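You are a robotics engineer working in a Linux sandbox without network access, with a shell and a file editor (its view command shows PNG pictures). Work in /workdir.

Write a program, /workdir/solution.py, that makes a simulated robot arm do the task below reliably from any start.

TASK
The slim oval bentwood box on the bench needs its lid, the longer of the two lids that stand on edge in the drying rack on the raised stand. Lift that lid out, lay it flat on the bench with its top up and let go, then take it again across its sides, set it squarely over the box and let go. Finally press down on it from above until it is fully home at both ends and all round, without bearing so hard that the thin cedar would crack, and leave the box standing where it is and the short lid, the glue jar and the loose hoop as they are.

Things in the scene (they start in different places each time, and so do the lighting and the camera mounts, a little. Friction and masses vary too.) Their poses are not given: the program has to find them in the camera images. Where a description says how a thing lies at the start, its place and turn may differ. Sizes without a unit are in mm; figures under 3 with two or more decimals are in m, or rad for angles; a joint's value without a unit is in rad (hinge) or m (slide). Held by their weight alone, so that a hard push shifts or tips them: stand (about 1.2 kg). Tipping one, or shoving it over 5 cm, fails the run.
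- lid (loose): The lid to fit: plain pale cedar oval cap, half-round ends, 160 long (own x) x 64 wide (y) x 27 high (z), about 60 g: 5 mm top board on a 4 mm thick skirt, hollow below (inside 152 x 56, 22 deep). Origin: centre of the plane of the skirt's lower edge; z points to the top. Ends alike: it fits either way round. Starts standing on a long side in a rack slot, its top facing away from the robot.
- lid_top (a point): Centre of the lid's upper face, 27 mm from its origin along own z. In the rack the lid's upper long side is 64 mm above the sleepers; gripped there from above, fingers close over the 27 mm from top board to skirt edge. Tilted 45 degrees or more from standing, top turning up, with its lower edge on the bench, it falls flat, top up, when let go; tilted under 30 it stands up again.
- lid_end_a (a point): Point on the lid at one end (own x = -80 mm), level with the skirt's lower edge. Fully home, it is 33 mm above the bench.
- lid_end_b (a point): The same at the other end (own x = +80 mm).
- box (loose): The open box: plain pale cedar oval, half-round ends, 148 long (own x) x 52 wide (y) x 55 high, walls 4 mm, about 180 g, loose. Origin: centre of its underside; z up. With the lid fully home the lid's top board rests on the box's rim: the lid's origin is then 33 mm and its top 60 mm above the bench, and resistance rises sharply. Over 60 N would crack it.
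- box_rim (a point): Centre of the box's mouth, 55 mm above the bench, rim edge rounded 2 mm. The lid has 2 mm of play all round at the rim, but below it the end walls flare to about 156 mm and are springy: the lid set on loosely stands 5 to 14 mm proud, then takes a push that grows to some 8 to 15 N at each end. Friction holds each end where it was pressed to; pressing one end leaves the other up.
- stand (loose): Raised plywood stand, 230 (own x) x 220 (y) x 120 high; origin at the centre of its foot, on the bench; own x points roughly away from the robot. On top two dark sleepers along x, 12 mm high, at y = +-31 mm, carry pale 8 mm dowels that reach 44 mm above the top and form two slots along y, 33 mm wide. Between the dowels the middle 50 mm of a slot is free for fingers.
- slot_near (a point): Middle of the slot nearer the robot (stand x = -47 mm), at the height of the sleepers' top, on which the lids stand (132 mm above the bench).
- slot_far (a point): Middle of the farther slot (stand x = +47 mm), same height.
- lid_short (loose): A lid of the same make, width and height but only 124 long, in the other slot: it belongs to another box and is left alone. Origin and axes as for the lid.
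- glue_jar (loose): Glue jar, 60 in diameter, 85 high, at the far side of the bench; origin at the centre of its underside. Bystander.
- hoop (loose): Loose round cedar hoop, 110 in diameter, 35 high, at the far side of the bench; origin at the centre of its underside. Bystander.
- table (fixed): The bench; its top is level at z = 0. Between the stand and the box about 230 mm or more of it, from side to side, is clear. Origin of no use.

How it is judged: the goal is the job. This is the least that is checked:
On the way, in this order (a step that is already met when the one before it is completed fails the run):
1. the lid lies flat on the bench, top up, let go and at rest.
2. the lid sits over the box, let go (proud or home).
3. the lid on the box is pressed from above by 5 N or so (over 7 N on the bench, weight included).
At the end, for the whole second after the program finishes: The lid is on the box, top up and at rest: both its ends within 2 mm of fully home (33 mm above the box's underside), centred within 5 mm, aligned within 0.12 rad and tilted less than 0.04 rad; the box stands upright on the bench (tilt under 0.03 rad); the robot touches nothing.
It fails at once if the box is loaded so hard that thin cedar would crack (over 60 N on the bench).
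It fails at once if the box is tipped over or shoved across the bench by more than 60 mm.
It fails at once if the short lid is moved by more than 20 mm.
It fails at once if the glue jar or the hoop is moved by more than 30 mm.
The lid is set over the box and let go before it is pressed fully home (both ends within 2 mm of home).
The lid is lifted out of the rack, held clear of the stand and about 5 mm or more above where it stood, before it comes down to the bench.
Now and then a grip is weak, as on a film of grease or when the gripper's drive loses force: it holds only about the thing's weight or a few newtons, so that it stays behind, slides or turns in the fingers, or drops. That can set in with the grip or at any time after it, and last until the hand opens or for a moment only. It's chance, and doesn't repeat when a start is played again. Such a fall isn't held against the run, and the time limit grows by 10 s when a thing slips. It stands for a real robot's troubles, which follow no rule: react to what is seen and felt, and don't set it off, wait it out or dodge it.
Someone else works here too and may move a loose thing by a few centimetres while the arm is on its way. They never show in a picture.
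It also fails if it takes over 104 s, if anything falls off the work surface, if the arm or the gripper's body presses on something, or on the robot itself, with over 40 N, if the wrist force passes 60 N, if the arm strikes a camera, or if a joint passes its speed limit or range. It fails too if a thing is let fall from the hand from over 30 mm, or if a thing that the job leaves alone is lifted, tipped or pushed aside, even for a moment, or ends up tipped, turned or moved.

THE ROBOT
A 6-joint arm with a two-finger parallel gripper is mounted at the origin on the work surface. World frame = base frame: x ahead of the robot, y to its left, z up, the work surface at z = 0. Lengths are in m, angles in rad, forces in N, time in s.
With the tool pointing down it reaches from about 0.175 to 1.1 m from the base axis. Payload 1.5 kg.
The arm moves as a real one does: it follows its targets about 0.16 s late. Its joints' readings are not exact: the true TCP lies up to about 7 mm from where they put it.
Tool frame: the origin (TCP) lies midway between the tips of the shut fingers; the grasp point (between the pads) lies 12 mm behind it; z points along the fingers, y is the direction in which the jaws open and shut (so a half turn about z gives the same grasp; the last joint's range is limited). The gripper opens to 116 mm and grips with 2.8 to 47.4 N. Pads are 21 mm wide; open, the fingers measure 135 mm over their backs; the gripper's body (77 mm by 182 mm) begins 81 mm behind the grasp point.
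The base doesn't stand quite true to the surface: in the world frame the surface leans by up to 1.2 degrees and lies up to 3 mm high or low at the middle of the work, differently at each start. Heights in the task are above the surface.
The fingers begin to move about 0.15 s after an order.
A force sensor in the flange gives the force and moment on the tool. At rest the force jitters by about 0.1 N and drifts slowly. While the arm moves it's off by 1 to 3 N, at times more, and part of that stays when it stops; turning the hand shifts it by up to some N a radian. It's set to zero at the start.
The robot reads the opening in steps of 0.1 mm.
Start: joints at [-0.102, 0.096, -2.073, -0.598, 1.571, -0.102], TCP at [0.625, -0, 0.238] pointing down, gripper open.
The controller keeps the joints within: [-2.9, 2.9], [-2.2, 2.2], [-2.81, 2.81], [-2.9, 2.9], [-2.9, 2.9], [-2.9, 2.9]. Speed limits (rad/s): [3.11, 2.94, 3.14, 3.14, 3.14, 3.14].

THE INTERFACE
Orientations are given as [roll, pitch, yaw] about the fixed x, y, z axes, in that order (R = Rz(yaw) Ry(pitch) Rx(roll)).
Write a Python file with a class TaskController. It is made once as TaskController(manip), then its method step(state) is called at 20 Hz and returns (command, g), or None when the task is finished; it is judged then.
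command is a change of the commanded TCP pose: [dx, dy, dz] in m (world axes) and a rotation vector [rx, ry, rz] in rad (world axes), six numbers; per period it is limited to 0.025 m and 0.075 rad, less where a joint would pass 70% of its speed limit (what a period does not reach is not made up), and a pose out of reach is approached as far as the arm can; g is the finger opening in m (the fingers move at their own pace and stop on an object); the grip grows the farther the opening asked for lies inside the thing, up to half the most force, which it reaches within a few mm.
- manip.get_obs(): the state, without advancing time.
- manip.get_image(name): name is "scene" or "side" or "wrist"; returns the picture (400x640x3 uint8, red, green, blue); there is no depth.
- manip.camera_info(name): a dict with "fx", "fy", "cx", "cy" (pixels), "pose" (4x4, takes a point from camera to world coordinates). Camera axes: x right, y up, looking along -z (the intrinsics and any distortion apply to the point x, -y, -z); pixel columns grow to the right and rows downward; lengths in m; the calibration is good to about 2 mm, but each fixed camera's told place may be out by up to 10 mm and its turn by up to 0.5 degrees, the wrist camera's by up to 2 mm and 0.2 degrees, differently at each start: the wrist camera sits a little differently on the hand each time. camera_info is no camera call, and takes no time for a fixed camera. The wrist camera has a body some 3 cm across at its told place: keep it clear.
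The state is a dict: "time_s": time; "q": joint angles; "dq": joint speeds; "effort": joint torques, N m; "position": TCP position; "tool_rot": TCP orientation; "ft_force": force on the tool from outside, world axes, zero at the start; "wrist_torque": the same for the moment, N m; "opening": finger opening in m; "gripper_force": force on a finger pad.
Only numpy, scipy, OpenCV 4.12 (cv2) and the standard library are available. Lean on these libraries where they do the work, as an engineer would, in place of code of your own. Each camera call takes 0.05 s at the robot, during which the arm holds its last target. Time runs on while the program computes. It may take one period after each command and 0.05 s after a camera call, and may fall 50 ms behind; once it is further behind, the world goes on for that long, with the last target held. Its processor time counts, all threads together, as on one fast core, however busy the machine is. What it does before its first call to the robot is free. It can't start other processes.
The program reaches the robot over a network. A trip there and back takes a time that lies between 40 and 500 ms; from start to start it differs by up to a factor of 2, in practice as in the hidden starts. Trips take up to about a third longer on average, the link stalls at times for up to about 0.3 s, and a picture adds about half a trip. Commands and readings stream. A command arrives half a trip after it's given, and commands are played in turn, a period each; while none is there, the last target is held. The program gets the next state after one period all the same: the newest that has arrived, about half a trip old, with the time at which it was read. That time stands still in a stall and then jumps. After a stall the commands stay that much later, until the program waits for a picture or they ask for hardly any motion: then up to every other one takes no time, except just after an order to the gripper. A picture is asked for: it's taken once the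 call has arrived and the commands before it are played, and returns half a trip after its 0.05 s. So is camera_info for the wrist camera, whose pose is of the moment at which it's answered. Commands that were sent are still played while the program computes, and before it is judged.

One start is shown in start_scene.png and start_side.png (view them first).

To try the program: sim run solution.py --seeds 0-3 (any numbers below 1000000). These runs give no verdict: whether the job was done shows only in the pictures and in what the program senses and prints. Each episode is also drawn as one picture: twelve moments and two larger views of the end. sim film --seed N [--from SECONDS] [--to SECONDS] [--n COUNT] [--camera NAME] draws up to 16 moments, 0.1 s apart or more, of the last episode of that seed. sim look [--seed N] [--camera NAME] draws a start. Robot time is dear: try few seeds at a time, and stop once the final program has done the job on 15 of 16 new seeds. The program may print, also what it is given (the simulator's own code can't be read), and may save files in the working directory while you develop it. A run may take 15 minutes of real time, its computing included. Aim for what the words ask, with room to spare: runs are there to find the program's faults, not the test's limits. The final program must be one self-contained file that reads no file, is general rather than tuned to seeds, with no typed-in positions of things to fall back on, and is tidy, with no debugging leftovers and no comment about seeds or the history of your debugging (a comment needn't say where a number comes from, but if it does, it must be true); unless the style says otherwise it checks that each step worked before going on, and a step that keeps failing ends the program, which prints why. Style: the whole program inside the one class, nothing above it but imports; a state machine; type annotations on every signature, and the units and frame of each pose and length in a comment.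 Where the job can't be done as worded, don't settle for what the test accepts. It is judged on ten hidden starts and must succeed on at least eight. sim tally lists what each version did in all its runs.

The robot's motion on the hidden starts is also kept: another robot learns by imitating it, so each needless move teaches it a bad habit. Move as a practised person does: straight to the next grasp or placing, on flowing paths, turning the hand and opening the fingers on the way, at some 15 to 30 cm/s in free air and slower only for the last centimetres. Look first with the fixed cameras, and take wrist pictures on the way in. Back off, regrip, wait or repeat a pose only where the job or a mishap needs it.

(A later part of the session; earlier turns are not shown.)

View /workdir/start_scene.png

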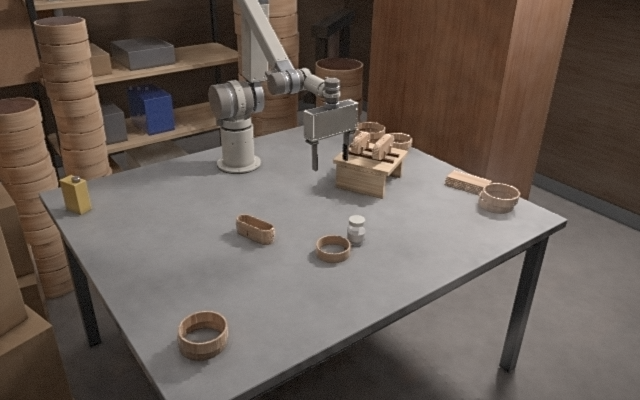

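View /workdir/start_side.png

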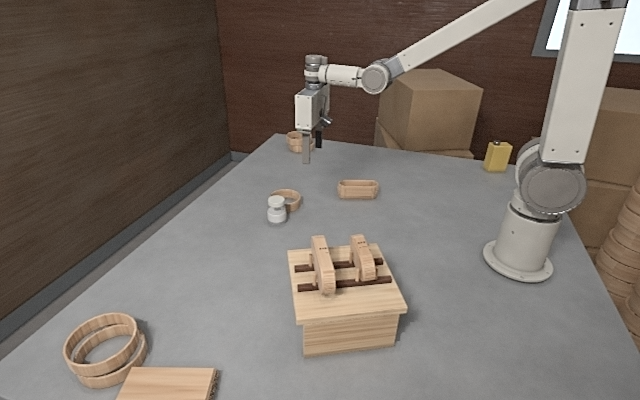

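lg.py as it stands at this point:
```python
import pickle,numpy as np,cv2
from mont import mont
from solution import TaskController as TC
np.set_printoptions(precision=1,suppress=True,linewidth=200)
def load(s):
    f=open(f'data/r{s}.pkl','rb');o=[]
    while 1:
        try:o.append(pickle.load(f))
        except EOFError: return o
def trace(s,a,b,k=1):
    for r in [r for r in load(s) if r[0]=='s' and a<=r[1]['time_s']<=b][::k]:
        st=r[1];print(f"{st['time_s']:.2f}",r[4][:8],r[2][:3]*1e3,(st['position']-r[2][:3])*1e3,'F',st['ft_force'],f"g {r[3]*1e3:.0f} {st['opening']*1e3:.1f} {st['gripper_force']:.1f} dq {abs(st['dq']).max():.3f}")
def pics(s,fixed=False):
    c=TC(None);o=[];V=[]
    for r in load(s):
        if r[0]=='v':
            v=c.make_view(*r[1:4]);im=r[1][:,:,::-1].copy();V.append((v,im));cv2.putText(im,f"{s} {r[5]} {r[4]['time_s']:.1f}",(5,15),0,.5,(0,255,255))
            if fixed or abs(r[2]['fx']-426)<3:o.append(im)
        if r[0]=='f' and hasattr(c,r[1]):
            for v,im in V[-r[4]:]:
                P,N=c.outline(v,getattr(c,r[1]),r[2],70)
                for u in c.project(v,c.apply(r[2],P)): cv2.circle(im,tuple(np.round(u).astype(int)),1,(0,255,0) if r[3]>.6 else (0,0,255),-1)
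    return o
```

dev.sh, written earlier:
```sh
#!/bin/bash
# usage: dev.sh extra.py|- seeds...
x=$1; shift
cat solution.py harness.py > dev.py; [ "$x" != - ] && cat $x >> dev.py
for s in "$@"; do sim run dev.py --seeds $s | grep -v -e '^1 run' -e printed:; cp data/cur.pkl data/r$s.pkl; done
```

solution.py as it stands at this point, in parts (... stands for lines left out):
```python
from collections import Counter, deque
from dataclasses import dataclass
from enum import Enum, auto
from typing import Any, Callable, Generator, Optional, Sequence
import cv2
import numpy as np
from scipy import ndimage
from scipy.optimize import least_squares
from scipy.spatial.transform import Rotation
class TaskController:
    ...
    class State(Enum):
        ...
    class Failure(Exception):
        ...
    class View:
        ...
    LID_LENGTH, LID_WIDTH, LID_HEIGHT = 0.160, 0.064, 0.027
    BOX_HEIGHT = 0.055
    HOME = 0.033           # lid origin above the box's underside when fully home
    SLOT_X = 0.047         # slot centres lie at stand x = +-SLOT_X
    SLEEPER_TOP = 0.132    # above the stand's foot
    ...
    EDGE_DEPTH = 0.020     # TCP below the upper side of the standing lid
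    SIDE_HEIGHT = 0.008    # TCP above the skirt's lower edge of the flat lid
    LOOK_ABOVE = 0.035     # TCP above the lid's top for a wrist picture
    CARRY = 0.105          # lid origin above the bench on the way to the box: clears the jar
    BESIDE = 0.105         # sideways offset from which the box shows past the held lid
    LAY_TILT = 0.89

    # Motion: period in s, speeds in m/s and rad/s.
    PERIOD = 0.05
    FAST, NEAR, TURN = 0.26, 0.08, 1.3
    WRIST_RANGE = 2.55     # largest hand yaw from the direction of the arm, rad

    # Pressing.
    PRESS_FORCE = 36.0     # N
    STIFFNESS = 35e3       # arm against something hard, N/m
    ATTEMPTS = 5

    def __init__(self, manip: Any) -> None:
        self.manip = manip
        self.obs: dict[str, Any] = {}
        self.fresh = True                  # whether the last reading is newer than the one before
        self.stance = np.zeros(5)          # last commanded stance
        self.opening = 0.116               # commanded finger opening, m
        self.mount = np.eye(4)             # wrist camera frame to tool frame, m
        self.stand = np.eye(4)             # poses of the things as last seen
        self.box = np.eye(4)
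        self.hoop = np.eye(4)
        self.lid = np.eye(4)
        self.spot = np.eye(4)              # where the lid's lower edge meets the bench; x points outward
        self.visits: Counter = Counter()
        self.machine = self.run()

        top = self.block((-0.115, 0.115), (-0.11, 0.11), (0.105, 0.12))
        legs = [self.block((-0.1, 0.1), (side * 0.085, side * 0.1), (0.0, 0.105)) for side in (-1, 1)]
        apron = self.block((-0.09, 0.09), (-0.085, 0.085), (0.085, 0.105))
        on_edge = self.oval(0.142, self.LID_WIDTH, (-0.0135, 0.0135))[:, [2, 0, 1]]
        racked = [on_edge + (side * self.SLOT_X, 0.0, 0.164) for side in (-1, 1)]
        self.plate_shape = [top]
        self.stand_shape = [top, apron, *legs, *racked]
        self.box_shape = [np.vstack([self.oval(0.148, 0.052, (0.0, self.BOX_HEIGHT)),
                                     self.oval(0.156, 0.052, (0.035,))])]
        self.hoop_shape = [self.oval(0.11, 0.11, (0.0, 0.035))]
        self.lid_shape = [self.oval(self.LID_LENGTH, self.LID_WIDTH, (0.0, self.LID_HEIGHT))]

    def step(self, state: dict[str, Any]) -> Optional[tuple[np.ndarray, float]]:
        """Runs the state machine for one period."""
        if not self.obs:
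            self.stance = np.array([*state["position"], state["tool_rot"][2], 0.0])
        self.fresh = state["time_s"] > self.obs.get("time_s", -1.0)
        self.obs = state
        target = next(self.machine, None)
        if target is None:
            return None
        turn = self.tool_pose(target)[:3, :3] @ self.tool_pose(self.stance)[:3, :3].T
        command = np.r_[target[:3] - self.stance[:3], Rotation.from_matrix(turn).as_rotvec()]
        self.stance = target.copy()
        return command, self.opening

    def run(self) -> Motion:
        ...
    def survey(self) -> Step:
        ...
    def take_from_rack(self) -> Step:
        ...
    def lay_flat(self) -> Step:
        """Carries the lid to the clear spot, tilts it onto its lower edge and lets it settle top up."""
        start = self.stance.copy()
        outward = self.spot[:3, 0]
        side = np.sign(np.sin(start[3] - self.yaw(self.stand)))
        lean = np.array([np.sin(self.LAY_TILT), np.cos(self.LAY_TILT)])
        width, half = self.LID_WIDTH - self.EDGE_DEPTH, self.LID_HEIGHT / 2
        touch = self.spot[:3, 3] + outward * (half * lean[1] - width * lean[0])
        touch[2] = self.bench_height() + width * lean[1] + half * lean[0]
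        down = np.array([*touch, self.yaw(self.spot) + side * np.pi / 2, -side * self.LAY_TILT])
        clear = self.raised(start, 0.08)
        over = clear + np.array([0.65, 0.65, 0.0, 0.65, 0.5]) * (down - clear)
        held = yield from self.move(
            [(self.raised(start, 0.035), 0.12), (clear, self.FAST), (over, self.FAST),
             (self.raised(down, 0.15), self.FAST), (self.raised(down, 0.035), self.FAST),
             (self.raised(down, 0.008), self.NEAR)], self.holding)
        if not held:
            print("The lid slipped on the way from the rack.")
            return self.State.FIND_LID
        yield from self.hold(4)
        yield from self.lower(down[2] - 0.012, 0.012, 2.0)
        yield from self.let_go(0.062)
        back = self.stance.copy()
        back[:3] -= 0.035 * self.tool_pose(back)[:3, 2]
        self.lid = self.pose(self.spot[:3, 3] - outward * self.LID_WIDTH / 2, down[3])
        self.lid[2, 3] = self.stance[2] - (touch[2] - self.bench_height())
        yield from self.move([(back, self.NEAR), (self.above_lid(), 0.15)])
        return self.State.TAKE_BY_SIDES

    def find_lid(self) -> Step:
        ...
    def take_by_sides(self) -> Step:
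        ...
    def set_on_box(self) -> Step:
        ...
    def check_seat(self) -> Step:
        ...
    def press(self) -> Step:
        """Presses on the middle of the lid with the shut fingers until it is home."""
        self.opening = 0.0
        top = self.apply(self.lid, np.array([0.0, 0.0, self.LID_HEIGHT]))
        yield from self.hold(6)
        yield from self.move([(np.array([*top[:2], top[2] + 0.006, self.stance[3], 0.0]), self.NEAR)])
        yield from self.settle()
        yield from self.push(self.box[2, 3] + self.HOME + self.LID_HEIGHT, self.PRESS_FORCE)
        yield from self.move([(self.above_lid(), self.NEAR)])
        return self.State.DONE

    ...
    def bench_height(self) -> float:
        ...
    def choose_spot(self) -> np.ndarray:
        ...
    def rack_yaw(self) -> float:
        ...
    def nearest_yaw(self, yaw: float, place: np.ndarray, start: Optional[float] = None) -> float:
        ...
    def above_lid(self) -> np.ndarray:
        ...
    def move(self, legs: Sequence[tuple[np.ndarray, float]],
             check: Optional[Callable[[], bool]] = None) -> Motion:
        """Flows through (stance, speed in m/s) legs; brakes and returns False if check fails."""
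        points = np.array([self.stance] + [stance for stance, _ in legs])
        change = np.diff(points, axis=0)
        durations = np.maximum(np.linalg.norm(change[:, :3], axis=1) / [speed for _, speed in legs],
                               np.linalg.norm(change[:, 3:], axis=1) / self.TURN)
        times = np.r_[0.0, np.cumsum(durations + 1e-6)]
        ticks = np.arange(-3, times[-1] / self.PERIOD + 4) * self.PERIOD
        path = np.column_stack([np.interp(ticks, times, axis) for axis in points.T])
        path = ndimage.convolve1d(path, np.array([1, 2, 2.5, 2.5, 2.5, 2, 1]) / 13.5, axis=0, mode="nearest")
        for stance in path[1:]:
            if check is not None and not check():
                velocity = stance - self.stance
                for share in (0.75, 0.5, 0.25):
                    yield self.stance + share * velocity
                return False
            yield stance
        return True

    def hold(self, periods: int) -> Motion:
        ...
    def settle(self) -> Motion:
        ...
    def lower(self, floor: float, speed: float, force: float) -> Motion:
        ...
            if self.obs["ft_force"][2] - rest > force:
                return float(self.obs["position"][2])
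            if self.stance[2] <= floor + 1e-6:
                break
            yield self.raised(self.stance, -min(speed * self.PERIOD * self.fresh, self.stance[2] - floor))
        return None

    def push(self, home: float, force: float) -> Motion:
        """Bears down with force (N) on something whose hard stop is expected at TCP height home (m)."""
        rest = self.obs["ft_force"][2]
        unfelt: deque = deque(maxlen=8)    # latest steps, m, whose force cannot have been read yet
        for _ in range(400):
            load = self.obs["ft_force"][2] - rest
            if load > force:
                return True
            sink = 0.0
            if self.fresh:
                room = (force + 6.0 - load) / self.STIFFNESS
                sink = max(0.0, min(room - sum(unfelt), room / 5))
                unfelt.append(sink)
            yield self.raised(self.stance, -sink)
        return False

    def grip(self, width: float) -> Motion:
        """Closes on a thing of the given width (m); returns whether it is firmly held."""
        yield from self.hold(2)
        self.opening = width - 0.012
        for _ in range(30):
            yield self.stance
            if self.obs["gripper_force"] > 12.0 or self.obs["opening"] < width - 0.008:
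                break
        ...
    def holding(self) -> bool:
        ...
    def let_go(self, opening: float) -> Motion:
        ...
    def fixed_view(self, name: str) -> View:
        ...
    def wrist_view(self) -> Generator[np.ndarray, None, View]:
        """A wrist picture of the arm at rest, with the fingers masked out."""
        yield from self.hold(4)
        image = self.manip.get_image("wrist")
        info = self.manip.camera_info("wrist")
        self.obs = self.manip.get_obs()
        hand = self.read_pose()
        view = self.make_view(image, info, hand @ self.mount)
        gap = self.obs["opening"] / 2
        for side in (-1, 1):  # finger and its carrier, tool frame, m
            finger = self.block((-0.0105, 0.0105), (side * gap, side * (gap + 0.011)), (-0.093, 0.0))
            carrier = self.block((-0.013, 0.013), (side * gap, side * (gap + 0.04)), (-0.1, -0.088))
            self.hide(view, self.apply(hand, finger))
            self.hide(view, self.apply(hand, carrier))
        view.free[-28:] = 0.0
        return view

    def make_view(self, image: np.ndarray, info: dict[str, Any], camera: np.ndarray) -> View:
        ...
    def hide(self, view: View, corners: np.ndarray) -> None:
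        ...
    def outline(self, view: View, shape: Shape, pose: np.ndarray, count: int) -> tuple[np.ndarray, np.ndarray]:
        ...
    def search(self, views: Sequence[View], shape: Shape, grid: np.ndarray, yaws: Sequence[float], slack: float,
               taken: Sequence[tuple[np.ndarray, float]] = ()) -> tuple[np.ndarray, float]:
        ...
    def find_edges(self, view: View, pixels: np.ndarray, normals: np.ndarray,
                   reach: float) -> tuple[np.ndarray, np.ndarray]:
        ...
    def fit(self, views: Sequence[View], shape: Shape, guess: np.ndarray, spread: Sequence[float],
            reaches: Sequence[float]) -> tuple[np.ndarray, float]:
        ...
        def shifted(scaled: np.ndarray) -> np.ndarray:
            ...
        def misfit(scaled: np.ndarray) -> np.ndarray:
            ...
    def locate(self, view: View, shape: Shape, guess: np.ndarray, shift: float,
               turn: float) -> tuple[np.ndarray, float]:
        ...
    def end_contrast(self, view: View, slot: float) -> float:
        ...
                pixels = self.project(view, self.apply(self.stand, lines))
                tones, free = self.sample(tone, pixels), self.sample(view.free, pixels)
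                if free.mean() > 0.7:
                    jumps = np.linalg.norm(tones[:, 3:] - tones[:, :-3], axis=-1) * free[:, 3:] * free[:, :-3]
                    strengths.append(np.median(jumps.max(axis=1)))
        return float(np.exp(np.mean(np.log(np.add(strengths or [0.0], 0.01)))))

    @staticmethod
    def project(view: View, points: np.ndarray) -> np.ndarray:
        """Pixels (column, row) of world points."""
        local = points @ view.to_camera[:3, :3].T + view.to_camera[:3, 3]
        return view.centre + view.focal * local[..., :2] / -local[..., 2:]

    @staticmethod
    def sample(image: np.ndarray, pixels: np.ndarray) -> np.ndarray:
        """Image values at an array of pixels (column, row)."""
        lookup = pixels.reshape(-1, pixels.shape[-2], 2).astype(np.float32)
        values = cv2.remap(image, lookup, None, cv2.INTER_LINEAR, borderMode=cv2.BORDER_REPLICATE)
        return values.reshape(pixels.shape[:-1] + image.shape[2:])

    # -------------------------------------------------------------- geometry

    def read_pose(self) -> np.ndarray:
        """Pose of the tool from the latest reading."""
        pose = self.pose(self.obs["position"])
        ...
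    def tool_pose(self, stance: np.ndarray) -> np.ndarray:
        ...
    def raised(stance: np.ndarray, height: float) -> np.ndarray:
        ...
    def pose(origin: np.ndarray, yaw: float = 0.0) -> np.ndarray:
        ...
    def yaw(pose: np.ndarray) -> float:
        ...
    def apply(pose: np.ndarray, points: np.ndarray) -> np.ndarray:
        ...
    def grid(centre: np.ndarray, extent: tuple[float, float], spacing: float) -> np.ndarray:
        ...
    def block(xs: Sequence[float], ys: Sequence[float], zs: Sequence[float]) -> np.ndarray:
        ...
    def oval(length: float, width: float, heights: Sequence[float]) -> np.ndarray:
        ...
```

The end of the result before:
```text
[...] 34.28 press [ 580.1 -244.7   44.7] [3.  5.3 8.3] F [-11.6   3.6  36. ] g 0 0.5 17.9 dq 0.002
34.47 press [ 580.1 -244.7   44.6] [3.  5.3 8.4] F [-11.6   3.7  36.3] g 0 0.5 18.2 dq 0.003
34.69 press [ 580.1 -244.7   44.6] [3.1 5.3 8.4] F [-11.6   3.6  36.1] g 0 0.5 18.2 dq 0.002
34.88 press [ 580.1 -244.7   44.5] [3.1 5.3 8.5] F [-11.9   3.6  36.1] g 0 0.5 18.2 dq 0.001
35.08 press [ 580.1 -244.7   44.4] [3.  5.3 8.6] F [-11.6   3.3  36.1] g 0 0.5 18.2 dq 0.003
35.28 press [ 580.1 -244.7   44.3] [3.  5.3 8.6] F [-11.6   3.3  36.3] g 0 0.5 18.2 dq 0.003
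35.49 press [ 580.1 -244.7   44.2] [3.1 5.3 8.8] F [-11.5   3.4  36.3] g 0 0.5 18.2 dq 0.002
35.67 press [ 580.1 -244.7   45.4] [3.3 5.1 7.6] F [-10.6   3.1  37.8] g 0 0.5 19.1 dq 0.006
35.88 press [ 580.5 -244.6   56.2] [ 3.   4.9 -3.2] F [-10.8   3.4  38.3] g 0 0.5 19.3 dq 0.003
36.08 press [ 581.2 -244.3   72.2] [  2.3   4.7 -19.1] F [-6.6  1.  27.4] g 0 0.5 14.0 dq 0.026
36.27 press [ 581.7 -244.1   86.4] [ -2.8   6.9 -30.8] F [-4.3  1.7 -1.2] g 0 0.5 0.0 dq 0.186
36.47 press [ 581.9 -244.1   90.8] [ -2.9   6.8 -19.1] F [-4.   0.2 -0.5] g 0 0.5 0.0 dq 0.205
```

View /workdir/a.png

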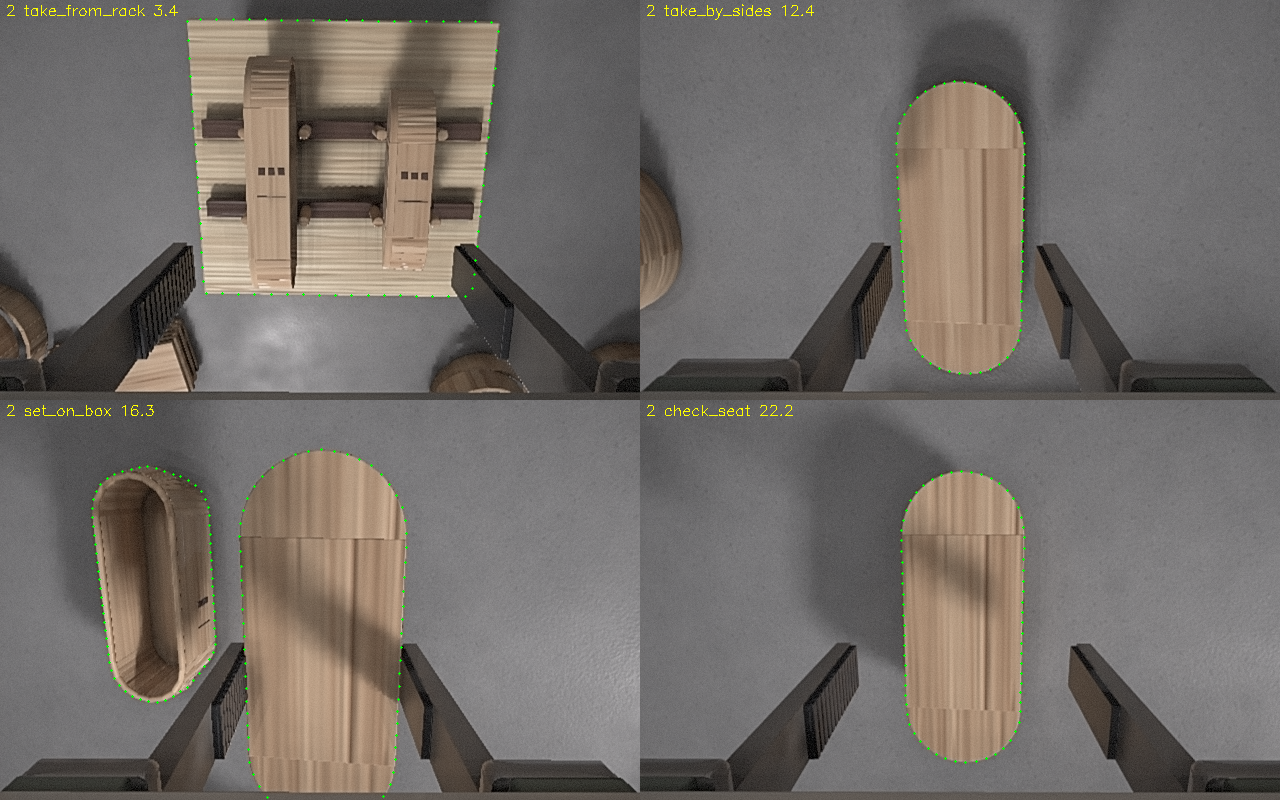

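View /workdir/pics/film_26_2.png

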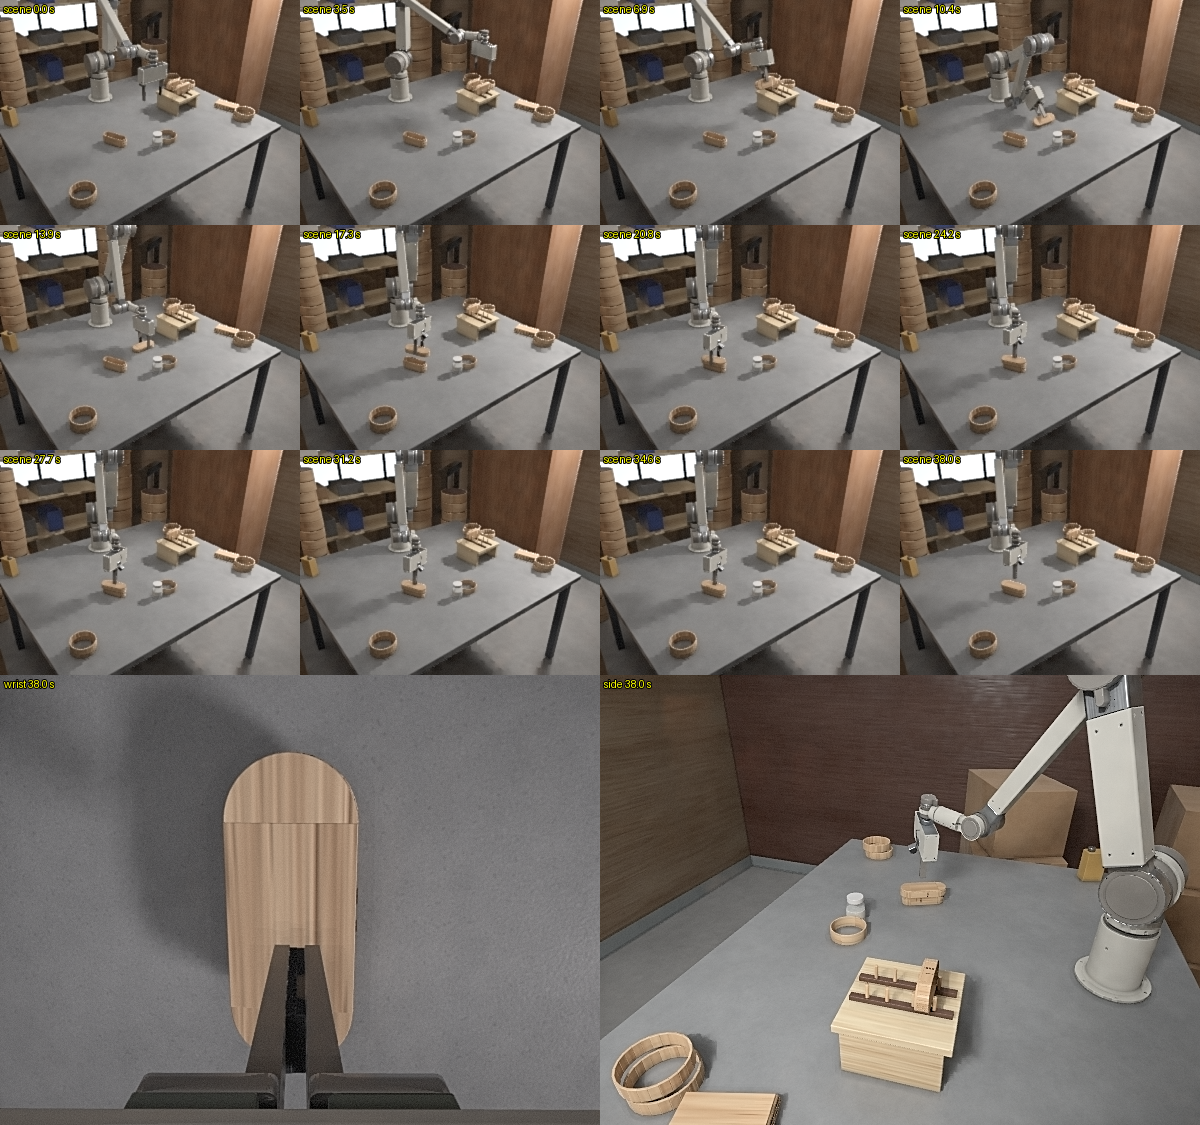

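```bash
cd /workdir; cat > ed.py <<'E'
def ed(*pairs,f='solution.py'):
    s=open(f).read()
    for a,b in pairs:
        assert s.count(a)==1,(s.count(a),a)
        s=s.replace(a,b)
    open(f,'w').write(s)
def between(a,b,new,f='solution.py'):
    s=open(f).read();i=s.index(a);j=s.index(b,i);open(f,'w').write(s[:i]+new+s[j:])
E
python3 - <<'E'
from ed import *
ed(("    FAST, NEAR, TURN = 0.26, 0.08, 1.3\n","    FAST, NEAR = 0.26, 0.08\n    YAW_RATE, TILT_RATE = 1.3, 0.7\n"),
("np.linalg.norm(change[:, 3:], axis=1) / self.TURN)","np.linalg.norm(change[:, 3:] / (self.YAW_RATE, self.TILT_RATE), axis=1))"),
("        self.opening = 0.116               #","        self.target = np.eye(4)            # tool pose that the robot has been given so far\n        self.opening = 0.116               #"),
("""state["tool_rot"][2], 0.0])
""","""state["tool_rot"][2], 0.0])
            self.target = self.tool_pose(self.stance)
"""),
("""        target = next(self.machine, None)
        if target is None:
            return None
        turn = self.tool_pose(target)[:3, :3] @ self.tool_pose(self.stance)[:3, :3].T
        command = np.r_[target[:3] - self.stance[:3], Rotation.from_matrix(turn).as_rotvec()]
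        self.stance = target.copy()
        return command, self.opening
""","""        stance = next(self.machine, None)
        if stance is None:
            return None
        target = self.tool_pose(stance)
        command = self.difference(target, self.target)
        self.stance, self.target = stance.copy(), target
        return command, self.opening
"""),
("""        view = self.make_view(image, info, hand @ self.mount)
""","""        gap = self.difference(hand, self.target)
        if np.abs(self.obs["dq"]).max() < 0.03 and (np.abs(gap) > [0.003] * 3 + [0.012] * 3).any():
            self.target = hand  # the robot cut some commands short; the next one makes up for it
        view = self.make_view(image, info, hand @ self.mount)
"""),
("""    @staticmethod
    def raised(""",'''    @staticmethod
    def difference(pose: np.ndarray, base: np.ndarray) -> np.ndarray:
        """Shift (m) and rotation vector (rad), in world axes, that take base to pose."""
        return np.r_[pose[:3, 3] - base[:3, 3], Rotation.from_matrix(pose[:3, :3] @ base[:3, :3].T).as_rotvec()]

    @staticmethod
    def raised('''),
("[0.65, 0.65, 0.0, 0.65, 0.5]","[0.65, 0.65, 0.0, 0.65, 0.55]"),
("(self.raised(down, 0.15), self.FAST), (self.raised(down, 0.035), self.FAST),","(high, self.FAST), (self.raised(down, 0.035), 0.22),"),
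("        held = yield from self.move(","        high = self.raised(down, 0.15) * (1.0, 1.0, 1.0, 1.0, 0.85)\n        held = yield from self.move("),
("STIFFNESS = 35e3","STIFFNESS = 16e3"),("PRESS_FORCE = 36.0","PRESS_FORCE = 34.0"),
("""        yield from self.move([(self.above_lid(), self.NEAR)])
""","""        self.lid = self.box @ self.pose(np.array([0.0, 0.0, self.HOME]))
        yield from self.move([(self.above_lid(), self.NEAR)])
        view = yield from self.wrist_view()
        self.lid, quality = self.fit([view], self.lid_shape, self.lid, (0.005, 0.005, 0.008, 0.03, 0.03, 0.05), (16, 6, 3))
"""))
between("    def push(","    def grip(",'''    def push(self, home: float, force: float) -> Motion:
        """Bears down with force (N) on something whose hard stop is expected at TCP height home (m)."""
        rest, place = self.obs["ft_force"].copy(), self.obs["position"][:2].copy()
        unfelt: deque = deque(maxlen=8)    # latest steps, m, whose force cannot have been read yet
        for _ in range(400):
            load = self.obs["ft_force"] - rest
            if load[2] > force:
                return True
            change = np.zeros(5)
            if self.fresh:
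                room = (force + 8.0 - load[2]) / self.STIFFNESS
                unfelt.append(max(0.0, min(room - sum(unfelt), room / 7)))
                # The arm bends outward under load: keep the fingertips in place and free of side force.
                change[:2] = 0.09 * (place - self.obs["position"][:2] + 2e-4 * load[:2])
                change[2] = -unfelt[-1]
            yield self.stance + change
        return False

''')
E
cat > ends.py <<'E'

_B2=TaskController
class TaskController(_B2):
    def run(s):
        yield from super().run()
        s._st='probe';s.opening=0.
        for x in(.058,-.058,0):
            top=s.apply(s.lid,np.array([x,0,.027]))
            yield from s.move([(np.array([*top[:2],top[2]+.015,s.stance[3],0]),.1),(np.array([*top[:2],top[2]+.007,s.stance[3],0]),.05)])
            yield from s.settle();s._st=f'probe{x}'
            yield from s.push(0,24);s._st='probe'
            yield from s.move([(s.raised(s.stance,.02),.08)])
E
cat >> lg.py <<'E'
def curve(s,name,k=4):
    L=[r for r in load(s) if r[0]=='s' and r[4]==name];print(s,name,' '.join(f"{r[1]['position'][2]*1e3:.1f}/{r[1]['ft_force'][2]:.0f}" for r in L[::k]))
E
./dev.sh ends.py 0 3;./dev.sh - 8 9;  python3 -c "
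from lg import *
for s in 0,3:
  for n in 'press','probe0.058','probe-0.058','probe0': curve(s,n,3)
for s in 8,9: curve(s,'press',3)"
```

```text
seed 0: ran (56.33 s, 0.24 s of it while the program computed)
  peaks (forces smoothed over 0.04 s; joint_speed as a share of its limit): {'wrist_N': 37.36, 'joint_speed': 0.63}
    [0.0] survey
         fit stand_shape 2 [596.2 287.4  11.2] yaw -11.3 tilt [0. 0.] q 0.44
         fit box_shape 2 [ 592.1 -262.6   -5.9] yaw 158.4 tilt [ 0. -0.] q 0.70
    [0.0] take_from_rack
         fit plate_shape 1 [601.9 263.1  -3.6] yaw -13.8 tilt [-0.5  0. ] q 1.05
         ends 0.386
         ends 0.042
    [4.8] lay_flat
         lower floor 24.4 felt 39.0 cmd 33.6
    [11.1] take_by_sides
         fit lid_shape 1 [498.4  -0.    1.2] yaw -97.0 tilt [-0.  -0.1] q 0.95
    [13.2] set_on_box
         fit lid_shape 1 [ 631.6 -163.2  105.8] yaw -21.4 tilt [-0.5 -0.2] q 0.92
         fit box_shape 1 [ 586.7 -275.2   -8.1] yaw 159.4 tilt [1.  0.4] q 1.03
         lower floor 42.3 felt 59.9 cmd 52.8
    [18.1] check_seat
         fit lid_shape 1 [ 591.2 -274.6   41.9] yaw 159.2 tilt [-1.8 -6.6] q 0.90
    [19.2] press
         push True home 51.9 z 55.7 [-0.2  0.  34. ]
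         fit lid_shape 1 [ 585.4 -276.8   29.2] yaw 159.8 tilt [ 0.9 -0.2] q 1.01
         push True home 0.0 z 56.2 [ 5.7 -2.6 24.7]
         push True home 0.0 z 55.2 [ 4.5  1.  23.9]
         push True home 0.0 z 55.7 [ 4.7 -2.7 28.6]
seed 0 drawn, picture: /workdir/pics/film_27_0.png
seed 3: ran (54.21 s, 0.18 s of it while the program computed)
  peaks (forces smoothed over 0.04 s; joint_speed as a share of its limit): {'wrist_N': 36.08, 'joint_speed': 0.51}
    [0.0] survey
         fit stand_shape 2 [ 422.4 -258.1   -7.9] yaw -22.4 tilt [ 0. -0.] q 0.49
         fit box_shape 2 [553.2 301.   -7.5] yaw -2.7 tilt [ 0. -0.] q 0.92
    [0.0] take_from_rack
         fit plate_shape 1 [ 407.9 -247.1  -16.9] yaw -22.4 tilt [0.  0.3] q 1.00
         ends 0.443
         ends 0.054
    [4.9] lay_flat
         lower floor 17.8 felt 32.4 cmd 27.6
    [11.5] take_by_sides
         fit lid_shape 1 [521.   97.6  -5. ] yaw 95.3 tilt [ 0.  -0.1] q 1.00
    [13.7] set_on_box
         fit lid_shape 1 [549.8 194.6  99.9] yaw -2.7 tilt [-0.  0.] q 1.01
         fit box_shape 1 [545.  308.5  -9. ] yaw -3.7 tilt [0.1 0.1] q 1.01
         lower floor 41.6 felt 59.5 cmd 51.9
    [18.9] check_seat
         fit lid_shape 1 [546.2 308.2  34.6] yaw -3.7 tilt [-0.3 -1.4] q 1.00
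    [20.1] press
         push True home 51.0 z 54.8 [-0.  -1.6 35.7]
         fit lid_shape 1 [542.3 306.8  27.8] yaw -3.8 tilt [ 0.7 -0.1] q 1.01
         push True home 0.0 z 55.5 [ 4.4 -1.3 23.6]
         push True home 0.0 z 53.8 [-2.1 -1.2 23.7]
         push True home 0.0 z 54.7 [-1.5 -0.6 24.4]
seed 3 drawn, picture: /workdir/pics/film_28_3.png
seed 8: ran (30.15 s, 0.24 s of it while the program computed)
  peaks (forces smoothed over 0.04 s; joint_speed as a share of its limit): {'wrist_N': 37.92, 'joint_speed': 0.68}
    [0.0] survey
         fit stand_shape 2 [504.4 150.1  -4.3] yaw -17.5 tilt [-0. -0.] q 0.42
         fit box_shape 2 [ 410.6 -250.   -23. ] yaw 94.1 tilt [-0. -0.] q 0.72
    [0.0] take_from_rack
         fit plate_shape 1 [493.9 159.7  -7.7] yaw -18.8 tilt [-0.7 -0.9] q 0.99
         ends 0.193
         ends 0.049
    [4.8] lay_flat
         lower floor 22.3 felt 36.8 cmd 30.3
    [11.3] take_by_sides
         fit lid_shape 1 [492.1 -79.7  -0.9] yaw 74.7 tilt [-0.1  0.1] q 0.95
    [13.7] set_on_box
         fit lid_shape 1 [ 514.7 -242.3  102.9] yaw 94.0 tilt [-0.4  0. ] q 1.02
         fit box_shape 1 [ 407.6 -251.9   -5.1] yaw 93.5 tilt [0.  1.7] q 1.00
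         lower floor 46.0 felt None cmd 46.0
    [18.9] check_seat
         fit lid_shape 1 [ 410.  -253.    37.7] yaw 93.4 tilt [-0.2  0.4] q 1.02
    [20.2] press
         push True home 54.9 z 58.4 [ 9.8  5.2 35.2]
         fit lid_shape 1 [ 407.4 -250.8   31. ] yaw 93.2 tilt [0.3 1.1] q 1.01
seed 8 drawn, picture: /workdir/pics/film_29_8.png
seed 9: ran (31.83 s, 0.27 s of it while the program computed)
  peaks (forces smoothed over 0.04 s; joint_speed as a share of its limit): {'wrist_N': 36.49, 'joint_speed': 0.6}
    [0.0] survey
         fit stand_shape 2 [ 534.7 -238.   -11.9] yaw 11.8 tilt [-0. -0.] q 0.40
         fit box_shape 2 [617.6 241.8  -3.7] yaw 128.1 tilt [0. 0.] q 0.48
    [0.0] take_from_rack
         fit plate_shape 1 [ 528.2 -253.    -4.7] yaw 13.1 tilt [-1.5 -0.2] q 1.00
         ends 0.048
         ends 0.396
    [4.8] lay_flat
         lower floor 23.8 felt 36.6 cmd 30.0
    [11.6] take_by_sides
         fit lid_shape 1 [505.   75.6  -0.4] yaw -88.1 tilt [ 1.9 -0.1] q 0.96
    [14.0] set_on_box
         fit lid_shape 1 [535.  176.6 101.7] yaw -51.9 tilt [ 0.9 -0.6] q 0.79
         fit box_shape 1 [617.9 215.4 -10.3] yaw 128.5 tilt [-0.5  0.5] q 0.90
         lower floor 42.2 felt None cmd 42.2
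    [19.0] check_seat
         fit lid_shape 1 [618.5 216.3  31.8] yaw 128.5 tilt [-0.7  1.2] q 1.00
    [20.4] press
         push True home 49.7 z 53.5 [ 3.2 -0.5 33.7]
         fit lid_shape 1 [614.6 215.6  26.2] yaw 128.5 tilt [-0.2  1.1] q 1.01
seed 9 drawn, picture: /workdir/pics/film_30_9.png
0 press 89.3/-1 96.7/-1 96.9/-1 96.9/-1 96.9/-1 96.0/0 85.8/-1 76.7/-1 74.5/-0 75.2/-0 75.4/-1 74.1/0 73.4/-0 73.3/-0 72.8/0 71.0/-0 69.6/-1 68.4/1 67.9/4 67.0/5 65.7/2 65.7/2 63.6/3 63.0/3 62.2/3 61.7/3 61.6/3 61.2/3 60.5/5 60.2/5 60.0/6 59.8/5 59.7/4 59.7/4 59.7/4 56.9/7 56.9/7 56.8/7 56.5/11 55.8/14 55.6/22 55.7/26 55.7/27 55.7/25 55.7/22 55.7/22 55.7/21 55.8/20 55.7/28 55.7/30 55.7/29 55.7/29 55.7/28 55.7/27 55.8/27 55.7/26 55.8/26 55.7/25 55.7/35 55.6/37 55.7/37 55.9/10 56.6/-0 56.6/-0 74.5/-0
0 probe0.058 65.7/1 64.9/0 64.5/0 63.6/0 62.6/0 62.1/0 61.3/1 61.3/1 60.1/0 59.9/0 59.3/0 58.3/0 57.6/0 56.8/1 56.3/7 56.2/11 56.2/13 56.2/14 56.2/13 56.2/13 56.2/13 56.3/11 56.2/12 56.2/13 56.2/12 56.2/12 56.3/12 56.3/12 56.2/21 56.2/24 56.2/23 56.2/22 56.2/21 56.2/21 56.2/21 56.2/21 56.2/22 56.2/22 56.2/21 56.2/21 56.2/23
0 probe-0.058 61.6/-0 61.4/0 62.1/0 61.8/-0 60.9/-1 61.0/-0 61.2/-0 60.7/0 59.7/1 58.0/-0 57.3/0 56.5/0 55.3/3 55.3/10 55.2/14 55.1/19 55.1/22 55.1/22 55.1/22 55.1/20 55.1/20 55.1/21 55.1/23 55.1/23 55.1/22 55.1/21 55.1/19 55.2/17 55.2/15 55.2/18 55.2/18 55.2/18 55.2/18 55.2/19 55.2/20 55.2/20 55.2/21 55.2/21 55.2/21 55.2/22 55.2/22 55.2/22 55.2/22 55.2/22 55.2/24
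0 probe0 64.8/0 64.1/0 63.3/0 62.2/0 61.2/0 60.5/0 59.5/1 58.4/1 57.5/0 57.1/0 57.3/-0 57.1/-0 56.4/0 56.0/-0 56.0/0 56.0/0 55.8/2 55.8/5 55.8/8 55.8/8 55.8/9 55.8/10 55.8/11 55.8/12 55.8/14 55.8/14 55.7/15 55.8/15 55.8/17 55.8/17 55.8/18 55.8/19 55.8/19 55.7/20 55.7/20 55.8/21 55.8/21 55.8/21 55.8/22 55.8/22 55.8/22
3 press 91.0/-0 96.5/-1 96.6/-1 96.7/-1 96.6/-1 96.1/-0 88.8/-0 75.8/-1 69.5/-0 69.3/0 69.4/-0 69.4/0 68.2/-0 66.9/-0 65.7/-0 64.6/-0 63.3/0 62.6/0 61.4/-0 60.2/3 59.3/3 58.2/5 57.3/5 57.0/5 56.4/6 55.8/9 55.7/9 55.4/11 55.2/11 55.2/11 55.2/11 55.1/11 55.1/9 55.1/10 54.9/10 54.9/11 54.9/12 54.9/13 54.9/15 54.9/16 54.9/16 54.9/18 54.8/26 54.8/28 54.8/26 54.8/24 54.8/25 54.8/25 54.8/26 54.8/26 54.8/27 54.8/27 54.8/28 54.8/35 54.8/34 54.8/34 54.8/22 55.5/-1 64.3/-0 74.9/-1
3 probe0.058 62.9/-0 63.2/0 63.6/0 63.0/-0 62.1/-1 62.0/-1 61.9/-1 61.6/-0 60.9/-0 59.3/-1 57.7/-1 57.2/-1 56.6/-1 55.6/6 55.5/11 55.5/17 55.4/21 55.5/20 55.5/20 55.5/20 55.5/21 55.5/19 55.5/19 55.5/19 55.5/18 55.5/17 55.5/16 55.5/16 55.5/14 55.5/15 55.6/15 55.5/15 55.5/15 55.5/15 55.5/15 55.6/16 55.5/23 55.5/23 55.5/22 55.5/23 55.5/22 55.5/21 55.5/21 55.5/23 55.5/23 55.5/23 55.5/23 55.5/23 55.5/23
3 probe-0.058 63.3/-0 62.7/0 61.8/-0 61.2/-0 60.0/-1 59.1/-0 58.1/-1 57.0/-0 56.2/0 56.3/-0 56.1/-1 55.8/-1 55.2/-1 54.7/-1 54.7/-1 54.6/-1 54.3/-1 54.0/5 53.9/8 53.9/9 53.9/10 53.9/11 53.8/18 53.9/16 53.9/14 53.9/15 53.8/20
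3 probe0 61.7/0 62.1/-0 62.7/-0 62.1/-1 61.3/-1 61.3/-1 61.2/-1 60.9/-0 59.7/-0 58.5/-1 56.9/-1 56.3/-1 55.4/-0 54.8/8 54.7/13 54.7/20 54.7/20 54.7/21 54.6/22 54.7/22 54.7/21 54.7/20 54.7/17 54.7/18 54.7/18 54.7/17 54.7/16 54.7/15 54.7/15 54.8/14 54.7/14 54.7/14 54.7/22 54.7/20 54.7/18 54.7/17 54.7/22
8 press 93.9/-0 99.3/-0 99.7/-0 99.7/-0 99.7/-1 99.7/-0 99.4/-0 93.0/1 80.4/-0 73.4/-1 71.8/0 71.1/0 71.0/0 70.2/1 68.5/1 67.3/-0 66.1/0 64.7/0 64.0/4 63.2/4 62.9/4 62.7/4 62.1/5 61.6/6 61.4/6 61.3/7 61.0/7 61.1/6 61.0/5 60.7/7 60.3/5 59.3/8 58.9/10 58.7/12 58.6/18 58.4/28 58.3/31 58.4/29 58.4/24 58.5/20 58.4/20 58.4/26 58.4/29 58.4/31 58.4/29 58.4/27 58.4/26 58.4/33 58.3/39 58.4/37 58.4/36 58.7/4 64.4/0 74.3/-0 84.4/-1
9 press 91.1/-1 94.2/-1 94.2/-1 94.2/-1 94.2/-1 94.2/-1 92.0/-0 83.0/0 69.8/-1 65.7/-0 65.8/-1 65.8/-1 65.2/-0 63.3/-1 61.9/-1 61.4/-0 60.2/0 58.9/3 58.2/4 56.9/5 55.7/7 55.1/7 54.4/8 53.9/11 53.7/13 53.5/14 53.4/16 53.5/17 53.4/17 53.4/16 53.5/14 53.5/12 53.5/12 53.5/13 53.5/14 53.5/14 53.5/15 53.6/15 53.5/16 53.5/16 53.5/17 53.6/17 53.6/18 53.5/19 53.5/26 53.5/29 53.5/28 53.5/28 53.5/27 53.5/27 53.5/27 53.6/27 53.5/27 53.6/27 53.5/27 53.6/27 53.6/27 53.5/35 53.5/35 53.5/35 53.6/27 53.8/4 58.8/-1 67.3/-1 80.0/-0
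```

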